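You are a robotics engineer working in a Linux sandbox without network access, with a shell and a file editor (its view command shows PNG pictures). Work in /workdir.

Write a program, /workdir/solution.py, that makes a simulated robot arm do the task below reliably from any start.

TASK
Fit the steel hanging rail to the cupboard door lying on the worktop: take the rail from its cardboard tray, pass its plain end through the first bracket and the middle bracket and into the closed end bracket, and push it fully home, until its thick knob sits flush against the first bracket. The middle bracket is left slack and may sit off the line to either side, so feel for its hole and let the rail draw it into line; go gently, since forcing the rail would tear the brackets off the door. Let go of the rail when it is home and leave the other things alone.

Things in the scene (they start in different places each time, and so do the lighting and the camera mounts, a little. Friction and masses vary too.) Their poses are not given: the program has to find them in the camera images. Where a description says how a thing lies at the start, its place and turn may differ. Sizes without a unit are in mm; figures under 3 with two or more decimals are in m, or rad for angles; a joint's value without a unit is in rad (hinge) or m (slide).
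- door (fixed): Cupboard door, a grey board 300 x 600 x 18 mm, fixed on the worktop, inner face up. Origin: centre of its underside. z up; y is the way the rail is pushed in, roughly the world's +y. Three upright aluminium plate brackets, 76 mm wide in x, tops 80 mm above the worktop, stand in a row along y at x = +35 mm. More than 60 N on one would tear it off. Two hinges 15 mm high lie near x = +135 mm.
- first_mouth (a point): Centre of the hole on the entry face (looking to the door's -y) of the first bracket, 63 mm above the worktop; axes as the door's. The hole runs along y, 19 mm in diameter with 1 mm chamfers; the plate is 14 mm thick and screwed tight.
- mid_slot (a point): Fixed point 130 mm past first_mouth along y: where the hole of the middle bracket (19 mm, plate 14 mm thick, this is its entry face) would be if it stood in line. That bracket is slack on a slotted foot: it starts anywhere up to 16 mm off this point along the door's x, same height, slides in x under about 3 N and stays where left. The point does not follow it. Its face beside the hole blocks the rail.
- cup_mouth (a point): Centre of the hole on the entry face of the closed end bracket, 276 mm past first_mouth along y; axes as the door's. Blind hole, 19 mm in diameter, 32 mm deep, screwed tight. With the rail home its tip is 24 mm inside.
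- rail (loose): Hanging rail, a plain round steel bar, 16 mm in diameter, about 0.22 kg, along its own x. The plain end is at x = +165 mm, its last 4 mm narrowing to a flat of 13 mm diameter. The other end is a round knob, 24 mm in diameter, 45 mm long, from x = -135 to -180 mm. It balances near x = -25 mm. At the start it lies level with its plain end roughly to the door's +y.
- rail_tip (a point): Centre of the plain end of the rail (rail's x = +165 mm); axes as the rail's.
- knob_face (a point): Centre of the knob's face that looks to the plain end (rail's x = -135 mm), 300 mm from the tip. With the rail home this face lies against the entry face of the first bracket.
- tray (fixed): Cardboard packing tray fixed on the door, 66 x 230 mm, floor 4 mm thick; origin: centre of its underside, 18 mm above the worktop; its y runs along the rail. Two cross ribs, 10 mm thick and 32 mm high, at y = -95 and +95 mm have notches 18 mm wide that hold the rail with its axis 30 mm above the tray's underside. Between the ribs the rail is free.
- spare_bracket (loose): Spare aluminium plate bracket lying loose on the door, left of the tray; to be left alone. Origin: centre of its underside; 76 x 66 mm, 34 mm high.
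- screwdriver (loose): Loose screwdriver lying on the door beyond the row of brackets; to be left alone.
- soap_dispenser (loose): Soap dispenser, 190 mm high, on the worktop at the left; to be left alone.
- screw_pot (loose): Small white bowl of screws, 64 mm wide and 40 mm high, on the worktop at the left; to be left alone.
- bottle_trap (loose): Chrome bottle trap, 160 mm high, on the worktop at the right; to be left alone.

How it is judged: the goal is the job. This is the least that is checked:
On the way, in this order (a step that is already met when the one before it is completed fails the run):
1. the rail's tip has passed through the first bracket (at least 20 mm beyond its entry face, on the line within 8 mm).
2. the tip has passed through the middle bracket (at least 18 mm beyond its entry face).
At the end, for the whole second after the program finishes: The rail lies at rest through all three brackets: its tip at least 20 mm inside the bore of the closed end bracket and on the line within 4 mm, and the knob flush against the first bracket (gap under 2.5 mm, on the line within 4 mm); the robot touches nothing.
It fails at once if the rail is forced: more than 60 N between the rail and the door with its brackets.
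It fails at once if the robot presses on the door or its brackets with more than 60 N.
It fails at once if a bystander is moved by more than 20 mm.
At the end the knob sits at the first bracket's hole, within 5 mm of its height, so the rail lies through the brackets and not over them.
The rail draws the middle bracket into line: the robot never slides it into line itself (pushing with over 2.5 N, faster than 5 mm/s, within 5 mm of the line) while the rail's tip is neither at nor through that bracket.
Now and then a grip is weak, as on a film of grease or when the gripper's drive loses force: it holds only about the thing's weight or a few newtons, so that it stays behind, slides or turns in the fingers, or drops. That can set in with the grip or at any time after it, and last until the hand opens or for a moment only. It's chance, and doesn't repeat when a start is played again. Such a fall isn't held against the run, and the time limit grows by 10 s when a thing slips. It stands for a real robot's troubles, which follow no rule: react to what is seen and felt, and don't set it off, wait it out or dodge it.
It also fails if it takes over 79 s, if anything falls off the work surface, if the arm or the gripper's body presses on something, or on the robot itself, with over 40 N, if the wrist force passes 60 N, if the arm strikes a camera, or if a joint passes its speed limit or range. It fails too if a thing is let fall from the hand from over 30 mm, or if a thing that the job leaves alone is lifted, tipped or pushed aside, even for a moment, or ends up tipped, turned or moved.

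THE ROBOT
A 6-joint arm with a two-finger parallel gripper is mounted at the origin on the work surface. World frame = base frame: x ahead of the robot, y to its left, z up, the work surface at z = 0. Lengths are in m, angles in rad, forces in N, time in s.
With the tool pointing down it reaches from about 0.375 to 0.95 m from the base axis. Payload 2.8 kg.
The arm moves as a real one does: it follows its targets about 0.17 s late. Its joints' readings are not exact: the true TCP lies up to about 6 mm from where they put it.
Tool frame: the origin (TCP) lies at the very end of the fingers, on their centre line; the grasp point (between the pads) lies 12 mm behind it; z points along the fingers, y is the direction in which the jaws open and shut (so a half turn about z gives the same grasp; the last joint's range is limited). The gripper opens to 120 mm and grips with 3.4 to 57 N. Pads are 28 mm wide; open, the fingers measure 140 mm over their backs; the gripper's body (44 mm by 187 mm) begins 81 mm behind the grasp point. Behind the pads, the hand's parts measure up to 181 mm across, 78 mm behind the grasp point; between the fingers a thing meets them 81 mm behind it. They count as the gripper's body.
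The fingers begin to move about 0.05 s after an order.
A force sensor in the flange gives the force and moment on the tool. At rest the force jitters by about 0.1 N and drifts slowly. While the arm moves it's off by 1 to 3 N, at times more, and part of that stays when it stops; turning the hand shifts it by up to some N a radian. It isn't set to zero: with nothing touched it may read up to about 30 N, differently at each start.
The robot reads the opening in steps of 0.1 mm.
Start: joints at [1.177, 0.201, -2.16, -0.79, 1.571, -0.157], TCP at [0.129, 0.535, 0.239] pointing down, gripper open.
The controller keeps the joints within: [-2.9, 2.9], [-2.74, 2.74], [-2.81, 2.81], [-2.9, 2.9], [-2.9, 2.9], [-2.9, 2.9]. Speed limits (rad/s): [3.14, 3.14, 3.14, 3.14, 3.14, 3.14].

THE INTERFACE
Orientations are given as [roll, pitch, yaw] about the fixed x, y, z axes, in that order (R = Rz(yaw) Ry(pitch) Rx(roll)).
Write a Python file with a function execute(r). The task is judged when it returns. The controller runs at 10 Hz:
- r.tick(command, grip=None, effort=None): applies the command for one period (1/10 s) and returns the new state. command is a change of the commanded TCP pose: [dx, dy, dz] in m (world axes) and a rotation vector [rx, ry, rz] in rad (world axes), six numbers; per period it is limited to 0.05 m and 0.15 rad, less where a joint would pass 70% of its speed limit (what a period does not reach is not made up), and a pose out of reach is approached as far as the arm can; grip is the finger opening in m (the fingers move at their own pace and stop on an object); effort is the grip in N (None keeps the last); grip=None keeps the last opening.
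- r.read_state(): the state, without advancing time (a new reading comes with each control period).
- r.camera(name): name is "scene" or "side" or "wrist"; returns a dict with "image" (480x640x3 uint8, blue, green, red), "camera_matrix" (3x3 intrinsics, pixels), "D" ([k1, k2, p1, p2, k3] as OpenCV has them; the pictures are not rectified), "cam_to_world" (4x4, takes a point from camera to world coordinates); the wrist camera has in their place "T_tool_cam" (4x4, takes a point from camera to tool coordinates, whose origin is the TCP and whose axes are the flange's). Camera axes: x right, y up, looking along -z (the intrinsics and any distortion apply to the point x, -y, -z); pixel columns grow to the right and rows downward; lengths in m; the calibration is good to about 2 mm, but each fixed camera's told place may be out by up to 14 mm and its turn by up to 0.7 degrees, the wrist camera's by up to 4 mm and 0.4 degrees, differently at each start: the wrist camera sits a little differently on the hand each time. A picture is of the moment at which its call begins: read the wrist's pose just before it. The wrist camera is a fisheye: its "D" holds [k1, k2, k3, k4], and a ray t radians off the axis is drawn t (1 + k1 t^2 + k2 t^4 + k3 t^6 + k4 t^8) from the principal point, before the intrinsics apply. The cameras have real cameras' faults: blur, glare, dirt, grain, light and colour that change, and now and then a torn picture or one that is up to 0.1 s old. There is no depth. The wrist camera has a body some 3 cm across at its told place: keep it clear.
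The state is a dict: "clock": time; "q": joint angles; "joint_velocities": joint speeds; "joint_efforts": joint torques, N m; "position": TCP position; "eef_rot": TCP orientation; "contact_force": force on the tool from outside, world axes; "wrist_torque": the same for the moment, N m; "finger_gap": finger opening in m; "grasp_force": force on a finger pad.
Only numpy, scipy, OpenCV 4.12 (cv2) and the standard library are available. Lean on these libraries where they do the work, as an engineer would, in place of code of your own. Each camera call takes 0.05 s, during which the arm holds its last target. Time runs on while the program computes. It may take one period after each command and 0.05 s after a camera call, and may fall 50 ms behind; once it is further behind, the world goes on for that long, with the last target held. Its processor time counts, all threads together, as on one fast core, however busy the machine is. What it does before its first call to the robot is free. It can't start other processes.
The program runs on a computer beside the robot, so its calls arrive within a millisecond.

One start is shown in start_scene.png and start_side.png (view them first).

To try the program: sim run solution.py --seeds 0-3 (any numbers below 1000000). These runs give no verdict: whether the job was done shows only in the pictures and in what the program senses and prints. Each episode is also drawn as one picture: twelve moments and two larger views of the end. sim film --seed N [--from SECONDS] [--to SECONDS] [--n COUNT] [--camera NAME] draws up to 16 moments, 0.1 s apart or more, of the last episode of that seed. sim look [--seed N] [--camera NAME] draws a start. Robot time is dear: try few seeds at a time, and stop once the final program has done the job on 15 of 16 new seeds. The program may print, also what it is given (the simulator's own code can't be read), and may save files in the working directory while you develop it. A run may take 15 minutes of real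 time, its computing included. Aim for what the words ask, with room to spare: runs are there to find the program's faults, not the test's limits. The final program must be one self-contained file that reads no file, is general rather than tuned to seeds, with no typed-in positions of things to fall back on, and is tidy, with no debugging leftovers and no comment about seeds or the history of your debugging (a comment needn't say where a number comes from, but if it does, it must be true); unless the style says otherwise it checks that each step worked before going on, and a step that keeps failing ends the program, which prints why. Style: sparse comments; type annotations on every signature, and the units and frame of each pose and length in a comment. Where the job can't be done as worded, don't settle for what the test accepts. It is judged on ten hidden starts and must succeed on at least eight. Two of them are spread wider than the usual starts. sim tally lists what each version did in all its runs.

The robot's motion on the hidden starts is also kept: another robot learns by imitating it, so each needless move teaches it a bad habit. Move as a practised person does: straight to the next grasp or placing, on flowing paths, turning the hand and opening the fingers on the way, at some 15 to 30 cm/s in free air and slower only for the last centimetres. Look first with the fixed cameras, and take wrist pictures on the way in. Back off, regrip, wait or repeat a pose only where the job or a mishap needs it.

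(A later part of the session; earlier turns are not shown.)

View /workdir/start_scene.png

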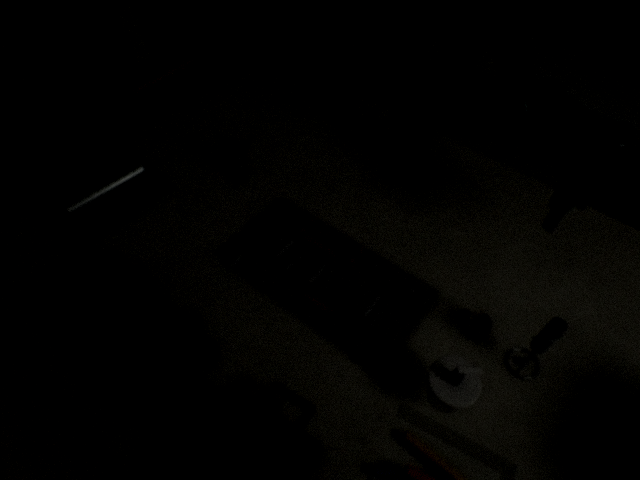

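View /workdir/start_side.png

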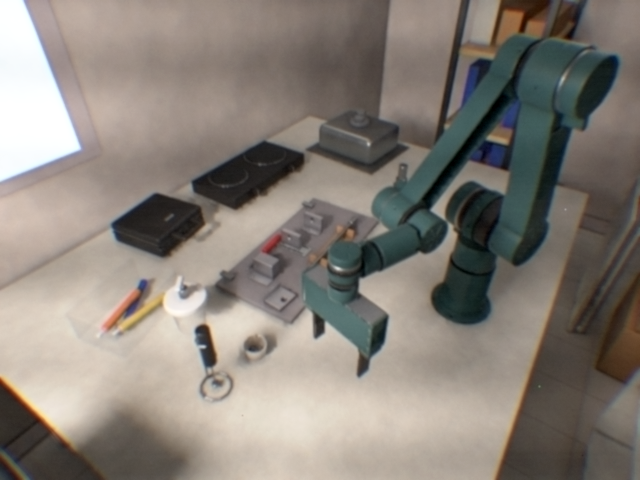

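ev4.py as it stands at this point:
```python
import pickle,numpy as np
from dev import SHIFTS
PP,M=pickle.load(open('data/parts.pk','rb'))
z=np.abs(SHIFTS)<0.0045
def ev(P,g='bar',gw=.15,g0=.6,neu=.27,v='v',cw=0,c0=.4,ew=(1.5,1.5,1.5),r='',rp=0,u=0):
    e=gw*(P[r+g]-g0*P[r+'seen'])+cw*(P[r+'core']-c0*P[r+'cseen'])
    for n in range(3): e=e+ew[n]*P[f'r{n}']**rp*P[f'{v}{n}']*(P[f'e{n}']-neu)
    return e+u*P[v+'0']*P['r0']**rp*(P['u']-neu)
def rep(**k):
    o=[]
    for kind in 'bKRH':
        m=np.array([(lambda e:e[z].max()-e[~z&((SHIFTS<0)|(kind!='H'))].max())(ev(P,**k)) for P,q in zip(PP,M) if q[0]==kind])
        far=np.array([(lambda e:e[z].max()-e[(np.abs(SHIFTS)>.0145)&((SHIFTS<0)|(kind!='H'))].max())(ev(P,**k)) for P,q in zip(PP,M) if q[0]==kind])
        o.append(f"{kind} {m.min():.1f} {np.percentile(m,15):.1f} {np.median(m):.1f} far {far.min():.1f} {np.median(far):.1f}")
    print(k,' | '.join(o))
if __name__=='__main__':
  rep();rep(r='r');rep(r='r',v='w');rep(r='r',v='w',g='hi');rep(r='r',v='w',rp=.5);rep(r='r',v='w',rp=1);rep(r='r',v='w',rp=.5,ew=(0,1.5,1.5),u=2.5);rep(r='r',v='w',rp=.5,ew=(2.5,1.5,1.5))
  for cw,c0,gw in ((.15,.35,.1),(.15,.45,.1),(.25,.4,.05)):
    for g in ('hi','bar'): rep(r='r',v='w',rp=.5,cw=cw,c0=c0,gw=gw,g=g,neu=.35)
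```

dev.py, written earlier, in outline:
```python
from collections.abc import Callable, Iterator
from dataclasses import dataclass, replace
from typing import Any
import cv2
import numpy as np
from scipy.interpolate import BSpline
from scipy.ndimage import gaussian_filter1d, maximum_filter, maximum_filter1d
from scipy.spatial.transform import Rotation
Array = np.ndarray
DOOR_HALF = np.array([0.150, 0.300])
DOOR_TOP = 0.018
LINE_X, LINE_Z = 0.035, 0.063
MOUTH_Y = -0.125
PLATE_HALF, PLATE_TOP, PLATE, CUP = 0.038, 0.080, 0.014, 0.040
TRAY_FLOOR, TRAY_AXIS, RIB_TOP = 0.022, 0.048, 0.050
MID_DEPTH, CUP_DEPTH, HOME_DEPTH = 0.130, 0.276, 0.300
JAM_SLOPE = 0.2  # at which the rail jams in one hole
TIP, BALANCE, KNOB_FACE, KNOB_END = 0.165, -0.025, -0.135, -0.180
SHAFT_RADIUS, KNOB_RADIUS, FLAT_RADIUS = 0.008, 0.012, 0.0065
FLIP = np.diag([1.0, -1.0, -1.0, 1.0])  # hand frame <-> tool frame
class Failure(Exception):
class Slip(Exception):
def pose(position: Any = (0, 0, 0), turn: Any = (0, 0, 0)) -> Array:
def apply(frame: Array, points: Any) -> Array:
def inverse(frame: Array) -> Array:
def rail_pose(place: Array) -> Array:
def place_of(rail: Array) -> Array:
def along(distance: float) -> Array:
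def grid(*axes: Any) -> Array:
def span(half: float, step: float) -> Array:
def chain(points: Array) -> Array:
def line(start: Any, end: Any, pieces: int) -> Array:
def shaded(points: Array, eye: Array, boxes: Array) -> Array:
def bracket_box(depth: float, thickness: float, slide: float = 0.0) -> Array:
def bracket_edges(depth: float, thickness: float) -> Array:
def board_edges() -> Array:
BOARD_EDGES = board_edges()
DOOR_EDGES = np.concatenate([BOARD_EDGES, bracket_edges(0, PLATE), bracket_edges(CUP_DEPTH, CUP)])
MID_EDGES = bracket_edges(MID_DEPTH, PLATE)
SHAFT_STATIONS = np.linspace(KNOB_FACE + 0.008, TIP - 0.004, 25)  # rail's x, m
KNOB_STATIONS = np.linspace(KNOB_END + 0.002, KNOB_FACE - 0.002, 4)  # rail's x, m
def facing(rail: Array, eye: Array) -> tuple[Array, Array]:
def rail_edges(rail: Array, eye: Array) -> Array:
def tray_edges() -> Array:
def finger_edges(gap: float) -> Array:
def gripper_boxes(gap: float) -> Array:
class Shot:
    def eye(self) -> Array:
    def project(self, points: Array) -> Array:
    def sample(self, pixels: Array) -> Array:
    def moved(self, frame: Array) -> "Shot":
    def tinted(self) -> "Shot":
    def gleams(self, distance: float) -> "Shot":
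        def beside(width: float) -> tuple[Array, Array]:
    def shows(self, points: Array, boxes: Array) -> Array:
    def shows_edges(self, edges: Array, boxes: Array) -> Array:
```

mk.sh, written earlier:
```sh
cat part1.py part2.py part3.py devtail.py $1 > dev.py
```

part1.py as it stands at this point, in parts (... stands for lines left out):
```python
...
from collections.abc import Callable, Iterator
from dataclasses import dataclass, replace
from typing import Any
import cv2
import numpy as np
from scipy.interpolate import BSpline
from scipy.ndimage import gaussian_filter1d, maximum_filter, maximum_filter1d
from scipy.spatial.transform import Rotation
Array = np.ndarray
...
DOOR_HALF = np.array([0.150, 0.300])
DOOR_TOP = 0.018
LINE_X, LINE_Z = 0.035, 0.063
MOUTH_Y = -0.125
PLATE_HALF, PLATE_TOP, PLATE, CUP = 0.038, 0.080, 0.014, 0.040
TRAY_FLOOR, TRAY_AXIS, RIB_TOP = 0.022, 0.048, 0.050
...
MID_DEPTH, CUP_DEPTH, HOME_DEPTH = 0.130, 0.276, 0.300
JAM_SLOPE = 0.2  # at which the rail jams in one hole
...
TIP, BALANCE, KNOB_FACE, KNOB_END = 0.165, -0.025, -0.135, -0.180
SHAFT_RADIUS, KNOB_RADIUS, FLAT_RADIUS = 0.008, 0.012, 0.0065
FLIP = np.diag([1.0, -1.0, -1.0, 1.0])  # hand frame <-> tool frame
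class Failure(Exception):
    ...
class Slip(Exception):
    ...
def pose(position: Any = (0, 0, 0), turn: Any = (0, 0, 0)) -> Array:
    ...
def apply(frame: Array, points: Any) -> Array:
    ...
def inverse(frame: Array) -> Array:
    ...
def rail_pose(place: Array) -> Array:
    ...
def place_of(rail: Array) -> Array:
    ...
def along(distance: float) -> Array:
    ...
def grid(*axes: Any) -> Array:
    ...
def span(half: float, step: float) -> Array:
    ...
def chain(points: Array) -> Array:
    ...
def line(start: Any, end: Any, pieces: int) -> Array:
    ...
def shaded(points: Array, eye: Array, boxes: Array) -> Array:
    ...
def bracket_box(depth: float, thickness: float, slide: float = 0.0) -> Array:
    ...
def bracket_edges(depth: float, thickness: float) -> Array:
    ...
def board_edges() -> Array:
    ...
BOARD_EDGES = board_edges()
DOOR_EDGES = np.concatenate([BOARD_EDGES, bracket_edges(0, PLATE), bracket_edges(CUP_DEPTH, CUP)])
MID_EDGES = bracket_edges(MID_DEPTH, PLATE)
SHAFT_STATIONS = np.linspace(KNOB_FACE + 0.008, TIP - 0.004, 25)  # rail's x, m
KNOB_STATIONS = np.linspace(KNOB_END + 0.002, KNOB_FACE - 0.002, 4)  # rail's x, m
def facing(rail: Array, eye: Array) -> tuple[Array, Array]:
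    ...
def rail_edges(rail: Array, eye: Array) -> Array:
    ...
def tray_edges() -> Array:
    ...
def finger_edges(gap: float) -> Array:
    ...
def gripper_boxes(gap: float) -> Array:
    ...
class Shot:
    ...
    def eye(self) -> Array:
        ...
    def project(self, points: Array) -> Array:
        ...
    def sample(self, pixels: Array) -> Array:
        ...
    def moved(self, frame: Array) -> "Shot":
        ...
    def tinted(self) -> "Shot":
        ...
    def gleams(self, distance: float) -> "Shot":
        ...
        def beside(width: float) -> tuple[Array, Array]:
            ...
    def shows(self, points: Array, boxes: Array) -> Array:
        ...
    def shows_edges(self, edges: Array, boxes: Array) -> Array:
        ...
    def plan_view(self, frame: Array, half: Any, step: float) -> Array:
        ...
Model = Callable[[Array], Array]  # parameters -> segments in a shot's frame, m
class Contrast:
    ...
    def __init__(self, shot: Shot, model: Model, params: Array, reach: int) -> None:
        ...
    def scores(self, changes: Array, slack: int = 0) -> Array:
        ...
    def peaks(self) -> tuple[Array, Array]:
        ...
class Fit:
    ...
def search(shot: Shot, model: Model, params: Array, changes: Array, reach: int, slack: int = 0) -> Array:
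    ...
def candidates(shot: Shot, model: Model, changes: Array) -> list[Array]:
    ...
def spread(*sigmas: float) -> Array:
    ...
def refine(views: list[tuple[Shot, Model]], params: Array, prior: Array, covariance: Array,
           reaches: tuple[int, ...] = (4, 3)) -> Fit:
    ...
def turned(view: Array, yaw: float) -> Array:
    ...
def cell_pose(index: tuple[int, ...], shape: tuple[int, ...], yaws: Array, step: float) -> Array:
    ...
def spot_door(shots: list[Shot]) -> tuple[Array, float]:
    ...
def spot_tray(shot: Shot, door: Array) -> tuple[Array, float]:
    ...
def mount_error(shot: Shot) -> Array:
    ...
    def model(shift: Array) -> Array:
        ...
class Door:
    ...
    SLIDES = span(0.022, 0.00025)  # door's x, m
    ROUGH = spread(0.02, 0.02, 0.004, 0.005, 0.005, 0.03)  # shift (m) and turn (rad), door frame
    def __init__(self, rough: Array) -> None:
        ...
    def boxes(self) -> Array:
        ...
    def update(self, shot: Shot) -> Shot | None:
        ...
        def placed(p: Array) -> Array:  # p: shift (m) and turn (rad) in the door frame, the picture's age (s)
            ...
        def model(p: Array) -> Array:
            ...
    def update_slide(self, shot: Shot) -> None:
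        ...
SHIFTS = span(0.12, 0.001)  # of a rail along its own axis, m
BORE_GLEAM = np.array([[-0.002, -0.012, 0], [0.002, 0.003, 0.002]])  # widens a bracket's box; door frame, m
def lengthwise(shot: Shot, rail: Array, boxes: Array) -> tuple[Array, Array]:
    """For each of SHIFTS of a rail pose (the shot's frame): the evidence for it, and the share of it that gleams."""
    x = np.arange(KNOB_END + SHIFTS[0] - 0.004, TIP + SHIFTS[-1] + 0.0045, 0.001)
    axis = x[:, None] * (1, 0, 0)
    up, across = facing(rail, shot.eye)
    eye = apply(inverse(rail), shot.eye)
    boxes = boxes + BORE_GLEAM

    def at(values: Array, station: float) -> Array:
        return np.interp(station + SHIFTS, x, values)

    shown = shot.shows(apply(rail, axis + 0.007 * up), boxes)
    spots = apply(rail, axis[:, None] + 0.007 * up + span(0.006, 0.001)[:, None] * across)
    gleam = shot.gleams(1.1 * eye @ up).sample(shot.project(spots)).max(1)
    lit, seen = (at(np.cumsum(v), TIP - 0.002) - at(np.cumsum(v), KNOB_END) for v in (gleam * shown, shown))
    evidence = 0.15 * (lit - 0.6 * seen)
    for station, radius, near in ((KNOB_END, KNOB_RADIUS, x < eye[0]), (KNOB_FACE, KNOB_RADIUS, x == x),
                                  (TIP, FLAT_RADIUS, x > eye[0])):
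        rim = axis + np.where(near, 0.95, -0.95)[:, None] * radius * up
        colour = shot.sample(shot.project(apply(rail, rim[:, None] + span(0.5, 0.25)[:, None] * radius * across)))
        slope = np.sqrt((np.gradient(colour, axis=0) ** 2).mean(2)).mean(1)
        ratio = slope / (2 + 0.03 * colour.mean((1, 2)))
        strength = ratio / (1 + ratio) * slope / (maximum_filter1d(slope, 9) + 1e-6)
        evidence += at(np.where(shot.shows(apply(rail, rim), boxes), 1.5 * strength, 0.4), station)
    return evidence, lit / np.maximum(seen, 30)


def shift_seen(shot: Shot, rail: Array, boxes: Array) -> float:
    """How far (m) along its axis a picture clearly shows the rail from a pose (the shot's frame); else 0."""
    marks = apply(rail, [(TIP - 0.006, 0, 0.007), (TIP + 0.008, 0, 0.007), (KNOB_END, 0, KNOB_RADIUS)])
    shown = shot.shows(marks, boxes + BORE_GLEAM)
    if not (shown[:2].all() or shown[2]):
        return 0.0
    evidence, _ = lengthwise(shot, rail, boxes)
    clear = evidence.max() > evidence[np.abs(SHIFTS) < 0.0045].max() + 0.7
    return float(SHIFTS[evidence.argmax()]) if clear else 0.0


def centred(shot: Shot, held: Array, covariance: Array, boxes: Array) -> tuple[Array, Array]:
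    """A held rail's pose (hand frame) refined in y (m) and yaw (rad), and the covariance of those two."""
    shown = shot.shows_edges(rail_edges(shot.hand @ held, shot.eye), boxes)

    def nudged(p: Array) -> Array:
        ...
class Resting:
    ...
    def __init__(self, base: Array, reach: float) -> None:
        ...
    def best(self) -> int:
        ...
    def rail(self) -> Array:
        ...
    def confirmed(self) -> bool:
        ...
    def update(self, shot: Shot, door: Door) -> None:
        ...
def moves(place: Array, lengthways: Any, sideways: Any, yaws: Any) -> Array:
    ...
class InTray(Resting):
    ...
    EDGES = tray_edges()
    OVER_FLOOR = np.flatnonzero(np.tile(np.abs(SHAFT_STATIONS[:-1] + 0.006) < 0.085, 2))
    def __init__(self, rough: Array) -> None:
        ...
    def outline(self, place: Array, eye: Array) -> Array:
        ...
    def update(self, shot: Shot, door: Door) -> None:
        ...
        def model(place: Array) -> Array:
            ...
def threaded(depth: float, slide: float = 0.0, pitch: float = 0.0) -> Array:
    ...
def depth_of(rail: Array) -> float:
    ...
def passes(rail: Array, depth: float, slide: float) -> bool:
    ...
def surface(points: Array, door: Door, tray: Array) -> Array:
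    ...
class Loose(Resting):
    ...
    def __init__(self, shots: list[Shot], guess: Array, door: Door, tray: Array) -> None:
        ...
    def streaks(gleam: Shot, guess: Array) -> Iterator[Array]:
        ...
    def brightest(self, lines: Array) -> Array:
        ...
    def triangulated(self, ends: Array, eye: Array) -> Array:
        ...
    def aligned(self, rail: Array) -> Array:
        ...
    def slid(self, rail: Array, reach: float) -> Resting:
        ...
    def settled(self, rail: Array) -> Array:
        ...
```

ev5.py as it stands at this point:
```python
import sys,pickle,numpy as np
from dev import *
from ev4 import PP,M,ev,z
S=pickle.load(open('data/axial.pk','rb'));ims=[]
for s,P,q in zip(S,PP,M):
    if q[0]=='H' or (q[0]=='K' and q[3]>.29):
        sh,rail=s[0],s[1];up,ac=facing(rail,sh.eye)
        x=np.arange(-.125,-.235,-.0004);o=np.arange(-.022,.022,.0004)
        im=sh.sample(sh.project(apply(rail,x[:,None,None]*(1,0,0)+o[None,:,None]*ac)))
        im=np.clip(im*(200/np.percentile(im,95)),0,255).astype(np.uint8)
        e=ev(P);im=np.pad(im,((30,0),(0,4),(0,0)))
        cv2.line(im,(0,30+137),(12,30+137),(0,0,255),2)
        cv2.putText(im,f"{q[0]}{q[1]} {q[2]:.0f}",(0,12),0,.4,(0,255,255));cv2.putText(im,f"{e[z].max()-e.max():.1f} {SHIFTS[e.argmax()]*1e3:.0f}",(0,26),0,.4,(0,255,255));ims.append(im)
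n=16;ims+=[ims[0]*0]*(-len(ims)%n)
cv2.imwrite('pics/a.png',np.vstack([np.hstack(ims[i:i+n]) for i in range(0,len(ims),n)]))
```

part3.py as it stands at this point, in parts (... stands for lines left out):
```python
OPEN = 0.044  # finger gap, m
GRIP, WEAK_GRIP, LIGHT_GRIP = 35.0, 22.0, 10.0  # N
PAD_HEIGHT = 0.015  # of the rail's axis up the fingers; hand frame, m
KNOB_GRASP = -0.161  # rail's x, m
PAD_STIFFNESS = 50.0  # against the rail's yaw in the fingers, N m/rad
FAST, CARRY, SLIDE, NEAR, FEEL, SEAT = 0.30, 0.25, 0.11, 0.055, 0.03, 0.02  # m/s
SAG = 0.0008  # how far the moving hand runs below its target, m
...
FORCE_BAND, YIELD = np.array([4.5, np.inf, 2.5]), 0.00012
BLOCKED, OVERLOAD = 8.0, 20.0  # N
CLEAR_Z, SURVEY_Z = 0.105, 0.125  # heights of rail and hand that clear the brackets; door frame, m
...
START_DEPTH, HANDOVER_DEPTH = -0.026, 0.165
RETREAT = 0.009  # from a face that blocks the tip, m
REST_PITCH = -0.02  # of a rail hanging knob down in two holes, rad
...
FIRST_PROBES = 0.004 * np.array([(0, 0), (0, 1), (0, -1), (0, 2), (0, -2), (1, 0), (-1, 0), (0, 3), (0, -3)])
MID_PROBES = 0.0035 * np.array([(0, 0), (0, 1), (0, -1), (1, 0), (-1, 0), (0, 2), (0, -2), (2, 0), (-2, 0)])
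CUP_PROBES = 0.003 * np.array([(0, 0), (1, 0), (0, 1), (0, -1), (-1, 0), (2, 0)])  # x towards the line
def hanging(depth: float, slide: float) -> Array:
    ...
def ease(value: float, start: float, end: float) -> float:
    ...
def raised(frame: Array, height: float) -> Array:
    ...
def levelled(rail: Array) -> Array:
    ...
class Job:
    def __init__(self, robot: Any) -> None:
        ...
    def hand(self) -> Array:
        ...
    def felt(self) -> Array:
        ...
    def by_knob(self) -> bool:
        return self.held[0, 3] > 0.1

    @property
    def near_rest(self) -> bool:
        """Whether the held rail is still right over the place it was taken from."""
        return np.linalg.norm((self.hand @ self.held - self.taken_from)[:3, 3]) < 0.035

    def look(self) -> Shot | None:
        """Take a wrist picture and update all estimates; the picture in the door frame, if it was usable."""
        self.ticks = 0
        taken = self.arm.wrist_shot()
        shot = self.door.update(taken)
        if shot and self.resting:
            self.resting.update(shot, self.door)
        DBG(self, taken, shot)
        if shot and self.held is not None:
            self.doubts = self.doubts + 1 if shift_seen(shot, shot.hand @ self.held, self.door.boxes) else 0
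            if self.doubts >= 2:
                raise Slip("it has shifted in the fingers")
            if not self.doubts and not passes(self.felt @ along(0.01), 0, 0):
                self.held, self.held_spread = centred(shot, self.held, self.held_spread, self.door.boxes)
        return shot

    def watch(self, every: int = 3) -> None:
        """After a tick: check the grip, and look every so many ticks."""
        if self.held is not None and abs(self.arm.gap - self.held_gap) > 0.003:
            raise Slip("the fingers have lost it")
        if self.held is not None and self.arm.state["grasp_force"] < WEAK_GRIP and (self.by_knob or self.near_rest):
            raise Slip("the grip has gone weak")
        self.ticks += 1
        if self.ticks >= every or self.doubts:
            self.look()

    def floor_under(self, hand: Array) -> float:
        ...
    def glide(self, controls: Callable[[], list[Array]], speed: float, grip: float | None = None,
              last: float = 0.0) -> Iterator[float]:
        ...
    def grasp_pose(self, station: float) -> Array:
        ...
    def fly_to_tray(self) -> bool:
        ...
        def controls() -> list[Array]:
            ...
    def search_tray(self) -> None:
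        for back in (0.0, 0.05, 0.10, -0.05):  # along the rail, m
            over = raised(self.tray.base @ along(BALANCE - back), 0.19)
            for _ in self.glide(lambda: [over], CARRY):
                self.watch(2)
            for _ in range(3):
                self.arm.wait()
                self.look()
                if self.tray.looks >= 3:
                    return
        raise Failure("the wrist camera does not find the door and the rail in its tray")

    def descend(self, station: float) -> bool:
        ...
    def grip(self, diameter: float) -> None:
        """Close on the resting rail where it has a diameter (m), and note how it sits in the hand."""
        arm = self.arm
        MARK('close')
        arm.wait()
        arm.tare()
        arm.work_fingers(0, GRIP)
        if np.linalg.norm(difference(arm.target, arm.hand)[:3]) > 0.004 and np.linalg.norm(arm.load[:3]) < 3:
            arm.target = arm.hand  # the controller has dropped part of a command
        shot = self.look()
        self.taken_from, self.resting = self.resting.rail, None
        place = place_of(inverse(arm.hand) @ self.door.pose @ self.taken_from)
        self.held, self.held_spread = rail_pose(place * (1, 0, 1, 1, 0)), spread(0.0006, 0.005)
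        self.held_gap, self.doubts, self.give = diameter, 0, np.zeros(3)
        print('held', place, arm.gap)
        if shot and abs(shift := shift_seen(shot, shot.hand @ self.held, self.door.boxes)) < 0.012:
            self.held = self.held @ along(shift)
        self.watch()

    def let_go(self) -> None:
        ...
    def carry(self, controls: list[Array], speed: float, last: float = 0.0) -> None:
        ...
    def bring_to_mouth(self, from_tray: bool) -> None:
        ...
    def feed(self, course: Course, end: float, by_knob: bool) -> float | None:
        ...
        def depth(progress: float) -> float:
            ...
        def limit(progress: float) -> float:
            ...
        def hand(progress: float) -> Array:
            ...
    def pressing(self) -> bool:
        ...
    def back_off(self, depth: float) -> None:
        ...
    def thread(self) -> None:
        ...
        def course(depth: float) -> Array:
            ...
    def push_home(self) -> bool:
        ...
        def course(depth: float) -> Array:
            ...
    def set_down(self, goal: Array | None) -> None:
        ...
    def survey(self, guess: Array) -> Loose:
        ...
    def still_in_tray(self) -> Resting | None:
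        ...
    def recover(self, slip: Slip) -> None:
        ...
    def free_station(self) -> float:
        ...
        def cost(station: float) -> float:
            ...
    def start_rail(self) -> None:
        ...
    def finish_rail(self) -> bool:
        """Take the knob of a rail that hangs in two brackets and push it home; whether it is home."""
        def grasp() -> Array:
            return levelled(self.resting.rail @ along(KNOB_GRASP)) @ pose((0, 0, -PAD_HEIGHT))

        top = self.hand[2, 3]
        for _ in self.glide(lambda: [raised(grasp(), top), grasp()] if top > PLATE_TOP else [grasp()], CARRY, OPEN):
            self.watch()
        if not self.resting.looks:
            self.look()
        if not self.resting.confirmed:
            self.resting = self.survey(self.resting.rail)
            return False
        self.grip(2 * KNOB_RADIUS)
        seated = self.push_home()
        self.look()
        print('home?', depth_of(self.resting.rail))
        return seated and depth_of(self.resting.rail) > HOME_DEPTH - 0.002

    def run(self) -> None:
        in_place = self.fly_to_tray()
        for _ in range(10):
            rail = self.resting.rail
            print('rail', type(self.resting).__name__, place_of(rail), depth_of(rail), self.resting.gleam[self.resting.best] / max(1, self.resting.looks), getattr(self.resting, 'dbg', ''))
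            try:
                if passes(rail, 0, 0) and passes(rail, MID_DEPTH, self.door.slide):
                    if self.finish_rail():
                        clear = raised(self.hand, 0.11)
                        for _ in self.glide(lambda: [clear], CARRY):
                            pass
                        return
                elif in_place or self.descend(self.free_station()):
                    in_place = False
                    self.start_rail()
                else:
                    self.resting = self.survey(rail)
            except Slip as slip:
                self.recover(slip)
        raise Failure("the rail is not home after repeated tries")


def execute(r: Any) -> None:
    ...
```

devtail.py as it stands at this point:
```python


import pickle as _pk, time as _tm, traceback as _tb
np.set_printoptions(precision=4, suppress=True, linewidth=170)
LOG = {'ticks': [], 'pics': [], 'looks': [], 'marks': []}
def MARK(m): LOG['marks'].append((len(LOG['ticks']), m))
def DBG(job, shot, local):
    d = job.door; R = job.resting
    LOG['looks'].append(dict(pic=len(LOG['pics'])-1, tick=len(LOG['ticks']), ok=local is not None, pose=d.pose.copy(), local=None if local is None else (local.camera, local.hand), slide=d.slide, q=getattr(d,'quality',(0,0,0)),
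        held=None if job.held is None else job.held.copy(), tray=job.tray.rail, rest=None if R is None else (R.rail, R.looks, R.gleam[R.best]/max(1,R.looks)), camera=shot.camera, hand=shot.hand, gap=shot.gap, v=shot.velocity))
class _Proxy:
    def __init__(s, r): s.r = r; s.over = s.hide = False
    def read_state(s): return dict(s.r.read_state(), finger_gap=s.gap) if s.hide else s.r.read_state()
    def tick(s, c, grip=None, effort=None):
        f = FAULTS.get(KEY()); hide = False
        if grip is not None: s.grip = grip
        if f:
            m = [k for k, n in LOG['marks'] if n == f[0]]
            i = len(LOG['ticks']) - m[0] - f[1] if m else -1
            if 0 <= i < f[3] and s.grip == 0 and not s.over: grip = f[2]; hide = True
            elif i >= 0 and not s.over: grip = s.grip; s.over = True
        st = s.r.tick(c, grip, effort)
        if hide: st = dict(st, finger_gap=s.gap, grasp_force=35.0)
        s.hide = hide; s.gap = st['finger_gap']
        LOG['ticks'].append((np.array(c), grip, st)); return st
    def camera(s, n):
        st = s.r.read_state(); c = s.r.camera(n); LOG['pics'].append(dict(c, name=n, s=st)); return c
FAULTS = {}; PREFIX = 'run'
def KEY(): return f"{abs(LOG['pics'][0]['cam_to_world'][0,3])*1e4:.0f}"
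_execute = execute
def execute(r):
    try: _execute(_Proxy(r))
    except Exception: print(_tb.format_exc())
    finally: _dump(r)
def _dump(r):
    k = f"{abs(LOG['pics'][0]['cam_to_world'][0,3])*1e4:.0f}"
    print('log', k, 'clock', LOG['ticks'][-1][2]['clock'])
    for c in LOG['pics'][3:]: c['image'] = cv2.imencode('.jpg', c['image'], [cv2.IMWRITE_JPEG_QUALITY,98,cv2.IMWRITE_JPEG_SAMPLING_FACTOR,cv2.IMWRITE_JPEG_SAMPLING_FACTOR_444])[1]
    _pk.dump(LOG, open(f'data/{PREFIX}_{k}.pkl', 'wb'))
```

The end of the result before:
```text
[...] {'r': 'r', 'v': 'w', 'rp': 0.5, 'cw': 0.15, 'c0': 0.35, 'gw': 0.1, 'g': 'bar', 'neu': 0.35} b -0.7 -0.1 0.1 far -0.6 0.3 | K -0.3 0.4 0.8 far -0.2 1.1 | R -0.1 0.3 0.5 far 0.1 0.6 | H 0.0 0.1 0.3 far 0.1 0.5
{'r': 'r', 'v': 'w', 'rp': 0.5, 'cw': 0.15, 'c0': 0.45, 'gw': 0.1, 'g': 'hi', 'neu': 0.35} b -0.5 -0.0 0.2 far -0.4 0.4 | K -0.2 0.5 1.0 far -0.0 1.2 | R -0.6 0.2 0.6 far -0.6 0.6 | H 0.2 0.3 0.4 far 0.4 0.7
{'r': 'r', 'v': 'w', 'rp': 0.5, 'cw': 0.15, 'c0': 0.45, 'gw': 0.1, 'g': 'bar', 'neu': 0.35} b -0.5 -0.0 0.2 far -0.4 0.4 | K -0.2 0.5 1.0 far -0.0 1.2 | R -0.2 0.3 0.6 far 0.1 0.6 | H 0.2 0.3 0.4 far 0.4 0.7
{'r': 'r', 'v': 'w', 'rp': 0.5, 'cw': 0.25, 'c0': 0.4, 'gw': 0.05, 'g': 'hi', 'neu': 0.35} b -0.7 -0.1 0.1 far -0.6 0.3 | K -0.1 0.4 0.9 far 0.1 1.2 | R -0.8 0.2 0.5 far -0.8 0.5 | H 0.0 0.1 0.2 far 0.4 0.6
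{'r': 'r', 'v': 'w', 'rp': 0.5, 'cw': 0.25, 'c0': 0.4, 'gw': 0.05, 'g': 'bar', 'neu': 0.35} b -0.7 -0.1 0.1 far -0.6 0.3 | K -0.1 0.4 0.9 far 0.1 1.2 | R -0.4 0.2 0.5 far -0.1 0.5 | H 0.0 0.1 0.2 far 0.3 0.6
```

```bash
cd /workdir; cat > ev6.py <<'E'
from ev4 import *
k=dict(r='r',v='w',rp=.5,ew=(0,1.5,1.5),u=2.5)
for P,q in zip(PP,M):
    e=ev(P,**k);m=~z&((SHIFTS<0)|(q[0]!='H'));a=np.flatnonzero(z)[e[z].argmax()];b=np.flatnonzero(m)[e[m].argmax()]
    if e[a]-e[b]<(.45 if q[0]!='b' else -.25):
        print(q[0],q[1],f'{q[2]:.1f} {q[3]*1e3:.0f} m {e[a]-e[b]:.1f} at {SHIFTS[b]*1e3:.0f}',*[f"|| g {.15*(P['rbar'][i]-.6*P['rseen'][i]-P['rbar'][a]+.6*P['rseen'][a]):.1f} "+' '.join(f"{P[f'w{n}'][i]:.0f}:{P[x][i]:.2f}/{P[f'r{n}'][i]:.1f}" for n,x in enumerate(('u','e1','e2'))) for i in (a,b)])
E
python3 ev6.py
```

```text
b 10526 15.2 -40 m -0.5 at 7 || g 0.0 0:0.08/0.4 0:0.02/0.6 1:0.50/0.6 || g 0.3 0:0.10/0.4 0:0.01/0.6 1:0.71/0.6
b 10526 15.3 -48 m -0.3 at 21 || g 0.0 0:0.08/0.4 0:0.09/0.6 1:0.76/0.6 || g 0.3 0:0.12/0.5 0:0.09/0.6 1:0.76/0.5
K 10526 23.5 287 m -0.0 at -13 || g 0.0 1:0.61/0.7 0:0.13/0.9 0:0.29/0.3 || g 0.5 0:0.18/0.7 1:0.46/0.9 0:0.13/0.4
K 10526 23.8 295 m -0.1 at -14 || g 0.0 1:0.59/0.7 0:0.09/0.9 0:0.53/0.3 || g 0.5 0:0.26/0.7 1:0.43/0.9 0:0.03/0.4
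K 10526 24.2 302 m -0.2 at -35 || g 0.0 1:0.55/0.7 0:0.00/0.9 0:0.00/0.3 || g 0.7 0:0.27/0.6 1:0.39/0.8 0:0.41/0.4
K 10526 24.3 302 m -0.2 at -26 || g 0.0 1:0.58/0.7 0:0.00/0.9 0:0.00/0.3 || g 0.7 0:0.21/0.6 1:0.39/0.8 0:0.22/0.4
H 10526 24.9 302 m 0.3 at -33 || g 0.0 1:0.51/0.7 0:0.00/0.9 0:0.00/0.3 || g 0.2 0:0.26/0.6 1:0.33/0.8 0:0.19/0.4
H 10526 28.8 302 m 0.4 at -28 || g 0.0 1:0.80/0.9 0:0.00/1.0 0:0.05/0.3 || g 0.9 1:0.25/0.7 1:0.25/0.9 0:0.11/0.3
H 10526 30.0 302 m 0.3 at -30 || g 0.0 1:0.76/0.9 0:0.00/1.0 0:0.33/0.3 || g 0.8 1:0.21/0.7 1:0.39/0.9 0:0.47/0.3
R 10562 11.8 164 m 0.4 at -43 || g 0.0 0:0.16/0.4 0:0.28/0.6 1:0.50/0.6 || g -0.1 0:0.16/0.3 0:0.07/0.5 0:0.51/0.8
b 10589 16.8 79 m -0.3 at 6 || g 0.0 0:0.10/0.3 0:0.04/0.4 1:0.60/0.8 || g 0.1 0:0.11/0.4 0:0.03/0.5 1:0.73/0.8
R 10589 18.8 169 m 0.3 at -6 || g 0.0 0:0.12/0.3 0:0.13/0.4 1:0.60/0.8 || g -0.1 0:0.12/0.3 0:0.09/0.4 1:0.42/0.8
R 10589 19.2 169 m 0.3 at -7 || g 0.0 0:0.13/0.4 0:0.08/0.6 1:0.44/0.6 || g -0.1 0:0.13/0.4 0:0.02/0.6 0:0.16/0.6
R 10589 19.5 169 m 0.0 at 7 || g 0.0 0:0.75/0.6 1:0.48/0.8 1:0.41/0.4 || g -0.2 0:0.10/0.7 1:0.58/0.8 1:0.41/0.4
R 10628 28.2 168 m 0.3 at -47 || g 0.0 0:0.08/0.6 1:0.25/0.8 1:0.56/0.4 || g -0.0 0:0.12/0.4 0:0.13/0.6 0:0.40/0.6
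b 10679 8.3 15 m -0.4 at -31 || g 0.0 0:0.04/0.3 0:0.01/0.4 0:0.00/0.8 || g -0.3 0:0.01/0.3 0:0.03/0.4 1:0.71/0.9
b 10694 18.0 85 m -0.4 at 32 || g 0.0 0:0.04/0.3 0:0.06/0.4 1:0.85/0.8 || g 0.5 0:0.05/0.4 0:0.02/0.5 1:0.87/0.6
b 10712 13.4 -7 m -0.5 at 70 || g 0.0 0:0.04/0.3 0:0.00/0.4 0:0.13/0.8 || g -0.0 0:0.03/0.5 0:0.16/0.7 1:0.82/0.5
b 10712 13.8 3 m -0.3 at -19 || g 0.0 0:0.03/0.3 0:0.03/0.4 0:0.69/0.8 || g -0.3 0:0.02/0.3 0:0.01/0.4 1:0.68/0.9
b 10712 14.1 16 m -0.4 at 52 || g 0.0 0:0.03/0.3 0:0.00/0.4 0:0.00/0.8 || g -0.2 0:0.03/0.5 0:0.70/0.6 1:0.85/0.6
b 10712 14.8 78 m -0.4 at 13 || g 0.0 0:0.04/0.3 0:0.04/0.5 1:0.67/0.8 || g 0.2 0:0.04/0.4 0:0.05/0.5 1:0.84/0.7
```

```bash
cd /workdir; python3 - <<'E'
s=open('part1.py').read()
a=s.index("    def at(values: Array, station: float)");b=s.index("def shift_seen")
s=s[:a]+'''    def at(values: Array, station: float) -> Array:
        return np.interp(station + SHIFTS, x, values)

    def total(values: Array) -> Array:
        return at(np.cumsum(values), TIP - 0.002) - at(np.cumsum(values), KNOB_END)

    detail = np.minimum(np.linalg.norm(np.gradient(shot.project(apply(rail, axis)), axis=0), axis=1), 1.5)  # px/mm
    pixels = shot.project(apply(rail, axis[:, None] + 0.007 * up + span(0.006, 0.001)[:, None] * across))
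    washed_out = np.median(shot.sample(pixels).mean(2), axis=1) > 235
    shown = shot.shows(apply(rail, axis + 0.007 * up), boxes) & ~washed_out
    gleam = shot.gleams(1.1 * eye @ up).sample(pixels).max(1)
    evidence = 0.17 * total((gleam - 0.6) * shown * detail)
    for station, radius, near, arc, weight in ((KNOB_END, KNOB_RADIUS, x < eye[0], 0.9, 2.8),
                                               (KNOB_FACE, KNOB_RADIUS, x == x, 0.6, 1.7),
                                               (TIP, FLAT_RADIUS, x > eye[0], 0.6, 1.7)):
        angle = span(arc, 0.15)[:, None]
        outward = np.where(near, 1, -1)[:, None, None] * np.cos(angle) * up + np.sin(angle) * across
        rim = apply(rail, axis[:, None] + 0.95 * radius * outward)
        colour = shot.sample(shot.project(rim))
        slope = np.sqrt((np.gradient(colour, axis=0) ** 2).mean(2))
        ratio = slope / (2 + 0.03 * colour.mean(2))
        strength = ratio / (1 + ratio) * slope / (maximum_filter1d(slope, 9, axis=0) + 1e-6)
        strength = (strength + maximum_filter1d(strength, 3, axis=0)).mean(1) / 2
        in_view = ~maximum_filter1d(~shot.shows(rim[:, len(angle) // 2], boxes), 5)
        evidence += at(weight * in_view * np.sqrt(detail) * (strength - 0.27), station)
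    return evidence, total(gleam * shown) / np.maximum(total(shown), 30)


'''+s[b:]
open('part1.py','w').write(s)
E
sh mk.sh; cat > ev7.py <<'E'
import pickle,numpy as np,time
from dev import *
S=pickle.load(open('data/axial.pk','rb'));z=np.abs(SHIFTS)<0.0045;o={k:[] for k in 'bKRH'};t=time.process_time()
for s in S:
    e,g=lengthwise(replace(s[0],image=s[0].image.astype(np.float32)),s[1],s[2]);m=~z&((SHIFTS<0)|(s[3]!='H'))
    o[s[3]].append((e[z].max()-e[m].max(),SHIFTS[z][e[z].argmax()]*1e3,g[120]))
print((time.process_time()-t)/len(S))
for k,v in o.items(): print(k,np.percentile(v,[0,5,15,50,100],axis=0).T.round(2).tolist())
E
OMP_NUM_THREADS=1 python3 ev7.py; cat dv.py; OMP_NUM_THREADS=1 python3 dv.py
```

```text
0.013480063742857143
b [[-0.71, -0.35, -0.21, 0.2, 1.25], [-4.0, -4.0, -4.0, 0.0, 4.0], [0.93, 0.97, 0.99, 1.0, 1.0]]
K [[-0.39, 0.12, 0.58, 1.36, 2.43], [-3.0, -3.0, -2.0, 0.0, 2.0], [0.99, 0.99, 0.99, 1.0, 1.0]]
R [[0.11, 0.33, 0.42, 0.75, 1.3], [-3.0, -1.0, -1.0, 0.0, 3.0], [0.81, 0.87, 0.97, 1.0, 1.0]]
H [[0.19, 0.21, 0.26, 0.54, 1.76], [-2.0, -2.0, -1.0, -1.0, 1.0], [1.0, 1.0, 1.0, 1.0, 1.0]]
import glob,pickle,time
from ov import *
np.set_printoptions(precision=1,suppress=True,linewidth=200,floatmode='fixed')
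def load(f):
    L=pickle.load(open(f,'rb'));a,b=L['survey']
    S=[replace(shot_of(L,l),camera=l['local'][0],hand=l['local'][1]) for l in L['looks'][a:] if l['ok']]
    d=Door(L['looks'][-1]['pose']);d.slide=L['looks'][-1]['slide'];return L,S,d
def dr(sh,rail,k=2.2):
    im=cv2.resize(sh.image[40:330,230:420].astype(np.uint8),None,fx=k,fy=k,interpolation=cv2.INTER_CUBIC)
    P=np.vstack([rail_edges(rail,sh.eye).mean(1)[::2],apply(rail,[(TIP,0,0),(KNOB_END,0,0)])])
    for u in sh.project(P):cv2.circle(im,tuple(((u-[230,40]+.5)*k*8-4).astype(int)),7,(0,0,255),-1,cv2.LINE_AA,3)
    return im
if __name__=='__main__':
  rows=[]
  for f in sorted(glob.glob('data/drop*')):
    L,S,d=load(f);t=time.process_time();R=Loose(S[:3],L['guess'],d,L['looks'][-1]['tray']);t=time.process_time()-t
    print(*R.dbg,sep='\n');print(f,'guess',place_of(L['guess'])*1e3,f'{t:.2f}s');print('   ',place_of(R.rail)*1e3,R.confirmed)
    for s in S[3:]:R.update(s,d)
    print('   ',place_of(R.rail)*1e3,round(R.gleam[R.best]/R.looks,2))
    rows.append(np.hstack([dr(s,R.rail) for s in (S[0],S[2],S[-1])]))
  rows+=[rows[0]*0]*(len(rows)%2)
  cv2.imwrite('pics/a.png',np.vstack([np.hstack(rows[i:i+2]) for i in range(0,len(rows),2)][:3]))
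(40.3, [-40.0, -284.0, 27.0, -85.0, 1662.0])
(27.9, [-38.0, -282.0, 36.0, -110.0, 1655.0])
(36.4, [-41.0, -280.0, 26.0, -23.0, 1674.0])
(20.2, [-43.0, -274.0, 27.0, 48.0, 1722.0])
(40.2, [-40.0, -283.0, 27.0, -85.0, 1663.0])
(29.7, [-39.0, -285.0, 28.0, -103.0, 1662.0])
(40.3, [-40.0, -284.0, 27.0, -85.0, 1661.0])
(9.7, [-33.0, -312.0, 28.0, -106.0, 1732.0])
data/drop_10447.pkl guess [  14.2 -329.7   67.8    4.0 1638.7] 0.58s
    [ -40.1 -284.0   27.4  -85.1 1661.6] True
    [ -40.2 -283.0   27.4  -85.1 1661.6] 0.95
(36.3, [-1.0, -320.0, 24.0, -69.0, 1739.0])
(24.1, [1.0, -324.0, 31.0, -74.0, 1735.0])
(36.3, [-1.0, -320.0, 24.0, -69.0, 1740.0])
(18.4, [2.0, -315.0, 41.0, 62.0, 1784.0])
(36.5, [-1.0, -319.0, 25.0, -70.0, 1739.0])
(25.7, [-0.0, -320.0, 24.0, -79.0, 1740.0])
(36.3, [-1.0, -320.0, 25.0, -70.0, 1744.0])
(8.3, [4.0, -323.0, 27.0, -83.0, 1810.0])
data/drop_10526.pkl guess [  20.0 -330.2   64.8    2.3 1625.8] 0.57s
    [  -0.9 -319.3   24.6  -70.1 1738.6] True
    [  -0.9 -319.3   24.6  -70.1 1738.6] 0.98
(21.9, [31.0, -302.0, 26.0, -76.0, 1564.0])
(11.5, [32.0, -292.0, 35.0, -39.0, 1564.0])
(22.0, [31.0, -302.0, 26.0, -76.0, 1564.0])
(5.2, [34.0, -298.0, 47.0, 116.0, 1598.0])
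(21.8, [31.0, -302.0, 26.0, -77.0, 1565.0])
(12.0, [31.0, -303.0, 23.0, -82.0, 1561.0])
(21.9, [31.0, -302.0, 26.0, -77.0, 1566.0])
(6.2, [35.0, -290.0, 30.0, -95.0, 1628.0])
data/drop_10562.pkl guess [  34.9 -285.9   63.2    0.6 1569.2] 0.57s
    [  30.7 -302.2   25.7  -76.1 1563.8] True
    [  30.7 -303.2   25.6  -76.1 1563.8] 0.85
(13.8, [42.0, -319.0, 25.0, -70.0, 1567.0])
(1.8, [43.0, -313.0, 32.0, -31.0, 1564.0])
(2.8, [33.0, -475.0, 10.0, 13.0, 1604.0])
(-6.1, [35.0, -466.0, 17.0, -46.0, 1620.0])
(13.8, [42.0, -319.0, 25.0, -70.0, 1566.0])
(3.0, [42.0, -313.0, 25.0, -33.0, 1562.0])
(2.9, [32.0, -475.0, 10.0, 13.0, 1604.0])
(-6.6, [37.0, -466.0, 15.0, -19.0, 1634.0])
data/drop_10589.pkl guess [  35.4 -297.6   60.8   -1.5 1570.0] 0.55s
    [  42.5 -319.4   24.6  -70.1 1566.8] True
    [  42.5 -319.4   24.6  -70.1 1566.8] 0.72
(37.4, [6.0, -220.0, 26.0, -0.0, 1732.0])
(26.0, [6.0, -219.0, 30.0, -2.0, 1731.0])
(37.3, [7.0, -220.0, 26.0, -0.0, 1731.0])
(19.6, [6.0, -228.0, 19.0, -89.0, 1700.0])
(37.2, [7.0, -221.0, 26.0, -0.0, 1731.0])
(27.3, [8.0, -221.0, 24.0, 8.0, 1731.0])
(37.2, [7.0, -220.0, 26.0, -0.0, 1730.0])
(18.2, [7.0, -215.0, 23.0, 170.0, 1690.0])
data/drop_10628.pkl guess [  -6.9 -313.2   69.3    2.6 1716.3] 0.54s
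    [   6.4 -220.1   26.0   -0.0 1732.1] True
    [   6.4 -220.1   26.0   -0.0 1732.1] 0.99
(43.6, [-96.0, -151.0, 48.0, -123.0, 1612.0])
(31.1, [-95.0, -146.0, 56.0, -102.0, 1617.0])
(43.9, [-97.0, -151.0, 48.0, -123.0, 1613.0])
(25.1, [-96.0, -161.0, 51.0, -196.0, 1551.0])
(43.5, [-96.0, -151.0, 48.0, -123.0, 1612.0])
(31.1, [-96.0, -149.0, 52.0, -120.0, 1612.0])
(4.2, [107.0, 165.0, 28.0, 15.0, 1583.0])
(-12.5, [107.0, 91.0, 32.0, 102.0, 1540.0])
data/drop_10679.pkl guess [ -57.3 -190.1   72.4    4.7 1649.9] 0.54s
    [ -96.5 -150.8   48.5 -123.3 1613.2] True
    [ -96.5 -150.8   48.5 -123.3 1613.2] 0.98
```

```bash
cd /workdir; export OMP_NUM_THREADS=1; for g in 0.7 0.8; do sed -i -E "s/total\(\(gleam - 0\.[0-9]+\)/total((gleam - $g)/" part1.py; sh mk.sh; echo $g; python3 ev7.py;  python3 dv.py | grep -A1 guess | grep -v guess| grep -v '^--'; done
```

```text
0.7
0.011102972000000001
b [[-0.63, -0.38, -0.15, 0.28, 1.24], [-4.0, -4.0, -4.0, 0.0, 4.0], [0.93, 0.97, 0.99, 1.0, 1.0]]
K [[-0.18, 0.33, 0.79, 1.42, 2.48], [-3.0, -3.0, -2.0, 0.0, 2.0], [0.99, 0.99, 0.99, 1.0, 1.0]]
R [[0.14, 0.27, 0.36, 0.73, 1.42], [-3.0, -1.75, -1.0, 0.0, 3.0], [0.81, 0.87, 0.97, 1.0, 1.0]]
H [[0.47, 0.5, 0.54, 0.76, 1.88], [-2.0, -2.0, -1.0, -1.0, 1.0], [1.0, 1.0, 1.0, 1.0, 1.0]]
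    [ -40.1 -284.0   27.4  -85.1 1661.6] True
    [  -0.9 -319.3   24.6  -70.1 1738.6] True
    [  30.7 -302.2   25.7  -76.1 1563.8] True
    [  42.5 -319.4   24.6  -70.1 1566.8] True
    [   6.4 -220.1   26.0   -0.0 1732.1] True
    [ -96.6 -150.8   48.5 -123.3 1613.2] True
0.8
0.010730031412244897
b [[-0.56, -0.41, -0.13, 0.34, 1.22], [-4.0, -4.0, -4.0, 0.0, 4.0], [0.93, 0.97, 0.99, 1.0, 1.0]]
K [[0.04, 0.53, 0.75, 1.31, 2.51], [-3.0, -3.0, -1.0, 0.0, 2.0], [0.99, 0.99, 0.99, 1.0, 1.0]]
R [[0.17, 0.21, 0.31, 0.67, 1.54], [-3.0, -1.75, -1.0, 0.0, 3.0], [0.81, 0.87, 0.97, 1.0, 1.0]]
H [[0.61, 0.61, 0.79, 0.97, 2.01], [-2.0, -1.1, -1.0, -1.0, 1.0], [1.0, 1.0, 1.0, 1.0, 1.0]]
    [ -40.1 -284.0   27.4  -85.1 1661.6] True
    [  -0.9 -319.3   24.6  -70.1 1738.6] True
    [  30.7 -302.2   25.7  -76.1 1563.8] True
    [  42.5 -318.7   24.6  -70.1 1566.5] True
    [   6.4 -220.1   26.0   -0.0 1732.1] True
    [ -96.6 -150.8   48.5 -123.3 1613.2] True
```

```bash
cd /workdir; export OMP_NUM_THREADS=1; sed -i -E "s/total\(\(gleam - 0\.[0-9]+\)/total((gleam - 0.75)/" part1.py
python3 - <<'E'
s=open('part3.py').read()
s=s.replace("""        if not self.resting.confirmed:
            self.resting = self.survey(self.resting.rail)""","""        if not (self.resting.confirmed and self.in_two_holes):
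            self.resting = self.survey(self.resting.rail)""")
s=s.replace("""                if passes(rail, 0, 0) and passes(rail, MID_DEPTH, self.door.slide):""","""                if self.in_two_holes:""")
s=s.replace("""    def look(self) -> Shot | None:""","""    @property
    def in_two_holes(self) -> bool:
        return passes(self.resting.rail, 0, 0) and passes(self.resting.rail, MID_DEPTH, self.door.slide)

    def look(self) -> Shot | None:""")
s=s.replace("""            self.look()
            self.resting = Resting(hanging(depth_of(guess) - 0.02, self.door.slide), 0.08)
""","""            shot = self.look()
            self.resting = Resting(hanging(depth_of(guess) - 0.01, self.door.slide), 0.08)
            if shot:
                self.resting.update(shot, self.door)
""")
s=s.replace("HOME_DEPTH - 0.002\n","HOME_DEPTH - 0.0025\n")
open('part3.py','w').write(s)
s=open('devtail.py').read()
s=s.replace("grip = f[2]; hide = True","grip, effort = (f[2], effort) if f[2] < 1 else (grip, f[2]); hide = f[4]")
s=s.replace("grip = s.grip; s.over = True","grip = s.grip; s.over = True; effort = effort or 35.")
s=s.replace("f = FAULTS.get(KEY()); hide","f = FAULT(); hide")
s=s.replace("if hide: st = dict(st, finger_gap=s.gap, grasp_force=35.0)","if hide: st = dict(st, finger_gap=s.gap if f[2] < 1 else st['finger_gap'], grasp_force=35.0)")
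s=s.replace("FAULTS = {}; PREFIX","""import os as _os
_F = []
def FAULT():
    if not _F:
        _F.append(None)
        for i, f in enumerate(FAULTS):
            try: _os.mkdir(f'data/lock{i}')
            except OSError: continue
            _F[0] = f; print('fault', f); break
    return _F[0]
FAULTS = []; PREFIX""")
open('devtail.py','w').write(s)
E
cat > f4.py <<'E'
FAULTS += [('thread',12,.021,3,True),('push',9,.028,3,True),('carry',5,3.4,200,True),('push',2,3.4,200,True)]
E
rm -rf data/lock*; sh mk.sh f4.py; sim run dev.py --seeds 10-13
```

```text
seed 10: ran (35.23 s, 0.12 s of it while the program computed)
  peaks (forces smoothed over 0.04 s; joint_speed as a share of its limit): {'wrist_N': 19.21, 'joint_speed': 0.38}
  printed:
    rough [0.6281 0.117 ] 0.6607333819071453 [-0.1212 -0.072   0.048  -0.      1.6908] [ 0.0005 -0.0032  0.0011]
    fault ('push', 2, 3.4, 200, True)
    rail InTray [-0.09  -0.068  0.048 -0.     1.652] 0.22150370788795673 0.9944372600979279 
    held [ 0.0259 -0.0003  0.0147 -0.0035  0.0057] 0.015336
    rail Resting [ 0.0355 -0.1262  0.0615 -0.02    1.6261] 0.16350922895676903 0.0 
    held [ 0.1619  0.0001  0.019  -0.0193 -0.0003] 0.023004
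    Taking the rail again: it has shifted in the fingers
    rail Resting [ 0.0302 -0.0127  0.0617 -0.      1.6162] 0.27709673879848096 0.9971292626399261 
    held [ 0.161   0.0008  0.0131 -0.0014 -0.0017] 0.023004
    blocked 0.27811512044054515 [-2.8317 -7.8997 -0.7683 -1.3907  0.5541  0.5488]
    blocked 0.2778141910942033 [  6.4184 -12.4952  -8.1246  -2.4935  -1.4084   0.1495]
    blocked 0.27778413096659815 [  1.9296 -13.5492  -2.7037  -2.5605  -0.4354   0.4586]
    blocked 0.2777653411453899 [ 1.1083 -8.8878 -2.1632 -1.8666 -0.3205  0.2761]
    blocked 0.2777911420400463 [ 2.7691 -9.2899 -5.6101 -1.7424 -0.4191  0.5323]
    blocked 0.2777453723819334 [ 2.2336 -9.2048 -2.9934 -1.8736 -0.3524  0.2506]
    blocked 0.2776733301728351 [-3.3052 -9.2277  0.4668 -1.7463  0.6412  1.0361]
    Taking the rail again: the tip does not find the end hole
    rail Resting [ 0.0335 -0.0201  0.0617 -0.      1.5866] 0.2698797473299912 0.9976823988245495 
    held [ 0.1622 -0.0007  0.0161  0.0008  0.0023] 0.023004
    seat 0.3007391828949785 [ -2.9222 -12.7848  -2.7387  -2.364    0.4016   0.3786]
    home? 0.302
    log 10557 clock 33.875
seed 11: ran (20.63 s, 0.08 s of it while the program computed)
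  peaks (forces smoothed over 0.04 s; joint_speed as a share of its limit): {'wrist_N': 11.67, 'joint_speed': 0.32}
  printed:
    rough [ 0.5869 -0.0367] 0.6596500674883525 [-0.102   0.0063  0.048  -0.      1.4508] [0.0015 0.0005 0.    ]
    fault ('push', 9, 0.028, 3, True)
    rail InTray [-0.0967 -0.0025  0.048   0.      1.4795] 0.2868121123377405 0.9984147688632378 
    held [ 0.0263  0.0002  0.0154 -0.0015  0.0026] 0.015336
    rail Resting [ 0.0354 -0.1263  0.0615 -0.02    1.6202] 0.1634867255530397 0.0 
    held [ 0.161   0.0001  0.019  -0.0195 -0.0005] 0.023004
    Taking the rail again: it has shifted in the fingers
    rail Resting [ 0.0313 -0.0339  0.0617 -0.      1.6142] 0.25594545373254507 0.996781927059131 
    held [ 0.1612  0.0001  0.0149 -0.0006 -0.0009] 0.023004
    seat 0.3015373434065419 [ -3.7055 -11.0766  -4.6516  -2.0689   0.6288   0.2737]
    home? 0.302
    log 10459 clock 19.3333
seed 12: ran (26.42 s, 0.62 s of it while the program computed)
  peaks (forces smoothed over 0.04 s; joint_speed as a share of its limit): {'wrist_N': 11.55, 'joint_speed': 0.34}
  printed:
    rough [0.5264 0.1369] 0.5260880788167318 [-0.0876 -0.0499  0.048  -0.      1.4508] [-0.0028 -0.0012 -0.0031]
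    fault ('thread', 12, 0.021, 3, True)
    rail InTray [-0.0976 -0.0284  0.048   0.      1.5261] 0.2614734589596071 0.9824761840988525 
    held [ 0.0264  0.0001  0.0162 -0.0029 -0.0006] 0.015336
    Taking the rail again: the fingers have lost it
    rail Loose [ 0.0344 -0.2368  0.0423 -0.1688  1.535 ] 0.05074004897190873 0.9682841072967555 [(19.0, [34.0, -237.0, 42.0, -169.0, 1535.0]), (7.5, [35.0, -241.0, 47.0, -178.0, 1531.0]), (-23.1, [-136.0, 53.0, 30.0, 24.0, 1583.0]), (-29.9, [-143.0, 53.0, 16.0, 103.0, 1621.0]), (18.8, [34.0, -237.0, 42.0, -169.0, 1534.0]), (8.9, [34.0, -237.0, 42.0, -179.0, 1533.0]), (10.9, [32.0, -291.0, 27.0, -81.0, 1556.0]), (1.6, [30.0, -291.0, 43.0, -32.0, 1508.0])]
    held [ 0.0252 -0.0009  0.0159  0.0003 -0.0014] 0.015336
    rail Resting [ 0.0351 -0.1266  0.0615 -0.02    1.5767] 0.16332154533609902 0.0 
    held [ 0.1629 -0.0001  0.019  -0.0194 -0.0012] 0.023146
    seat 0.3010586096642655 [ -0.1394 -10.6668  -2.5207  -1.8943   0.1452   0.2828]
    home? 0.3
    log 10577 clock 25.125
seed 13: ran (19.97 s, 0.07 s of it while the program computed)
  peaks (forces smoothed over 0.04 s; joint_speed as a share of its limit): {'wrist_N': 10.89, 'joint_speed': 0.28}
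  printed:
    rough [ 0.6296 -0.0022] 0.8012840151786804 [-0.0831 -0.0625  0.048  -0.      1.4508] [-0.0015  0.0013 -0.0027]
    fault ('carry', 5, 3.4, 200, True)
    rail InTray [-0.0911 -0.0404  0.048  -0.      1.4585] 0.24860998184554356 0.995601516015983 
    held [ 0.0267  0.0004  0.018  -0.0029 -0.0029] 0.015336
    Taking the rail again: the grip has gone weak
    rail Resting [-0.0908 -0.0411  0.048  -0.      1.4555] 0.2477686454568259 0.0 
    held [ 0.0261  0.0006  0.015  -0.0039 -0.0004] 0.015336
    rail Resting [ 0.035  -0.126   0.0615 -0.02    1.5728] 0.16399976903445942 0.0 
    held [ 0.1618  0.0001  0.0189 -0.0192 -0.0009] 0.023004
    seat 0.30117770534295174 [  1.1646 -10.5449  -3.5613  -2.023   -0.2154   0.0196]
    home? 0.302
    log 10730 clock 18.675
seed 10 drawn, picture: /workdir/pics/film_38_10.png
seed 11 drawn, picture: /workdir/pics/film_38_11.png
seed 12 drawn, picture: /workdir/pics/film_38_12.png
seed 13 drawn, picture: /workdir/pics/film_38_13.png
4 run
```

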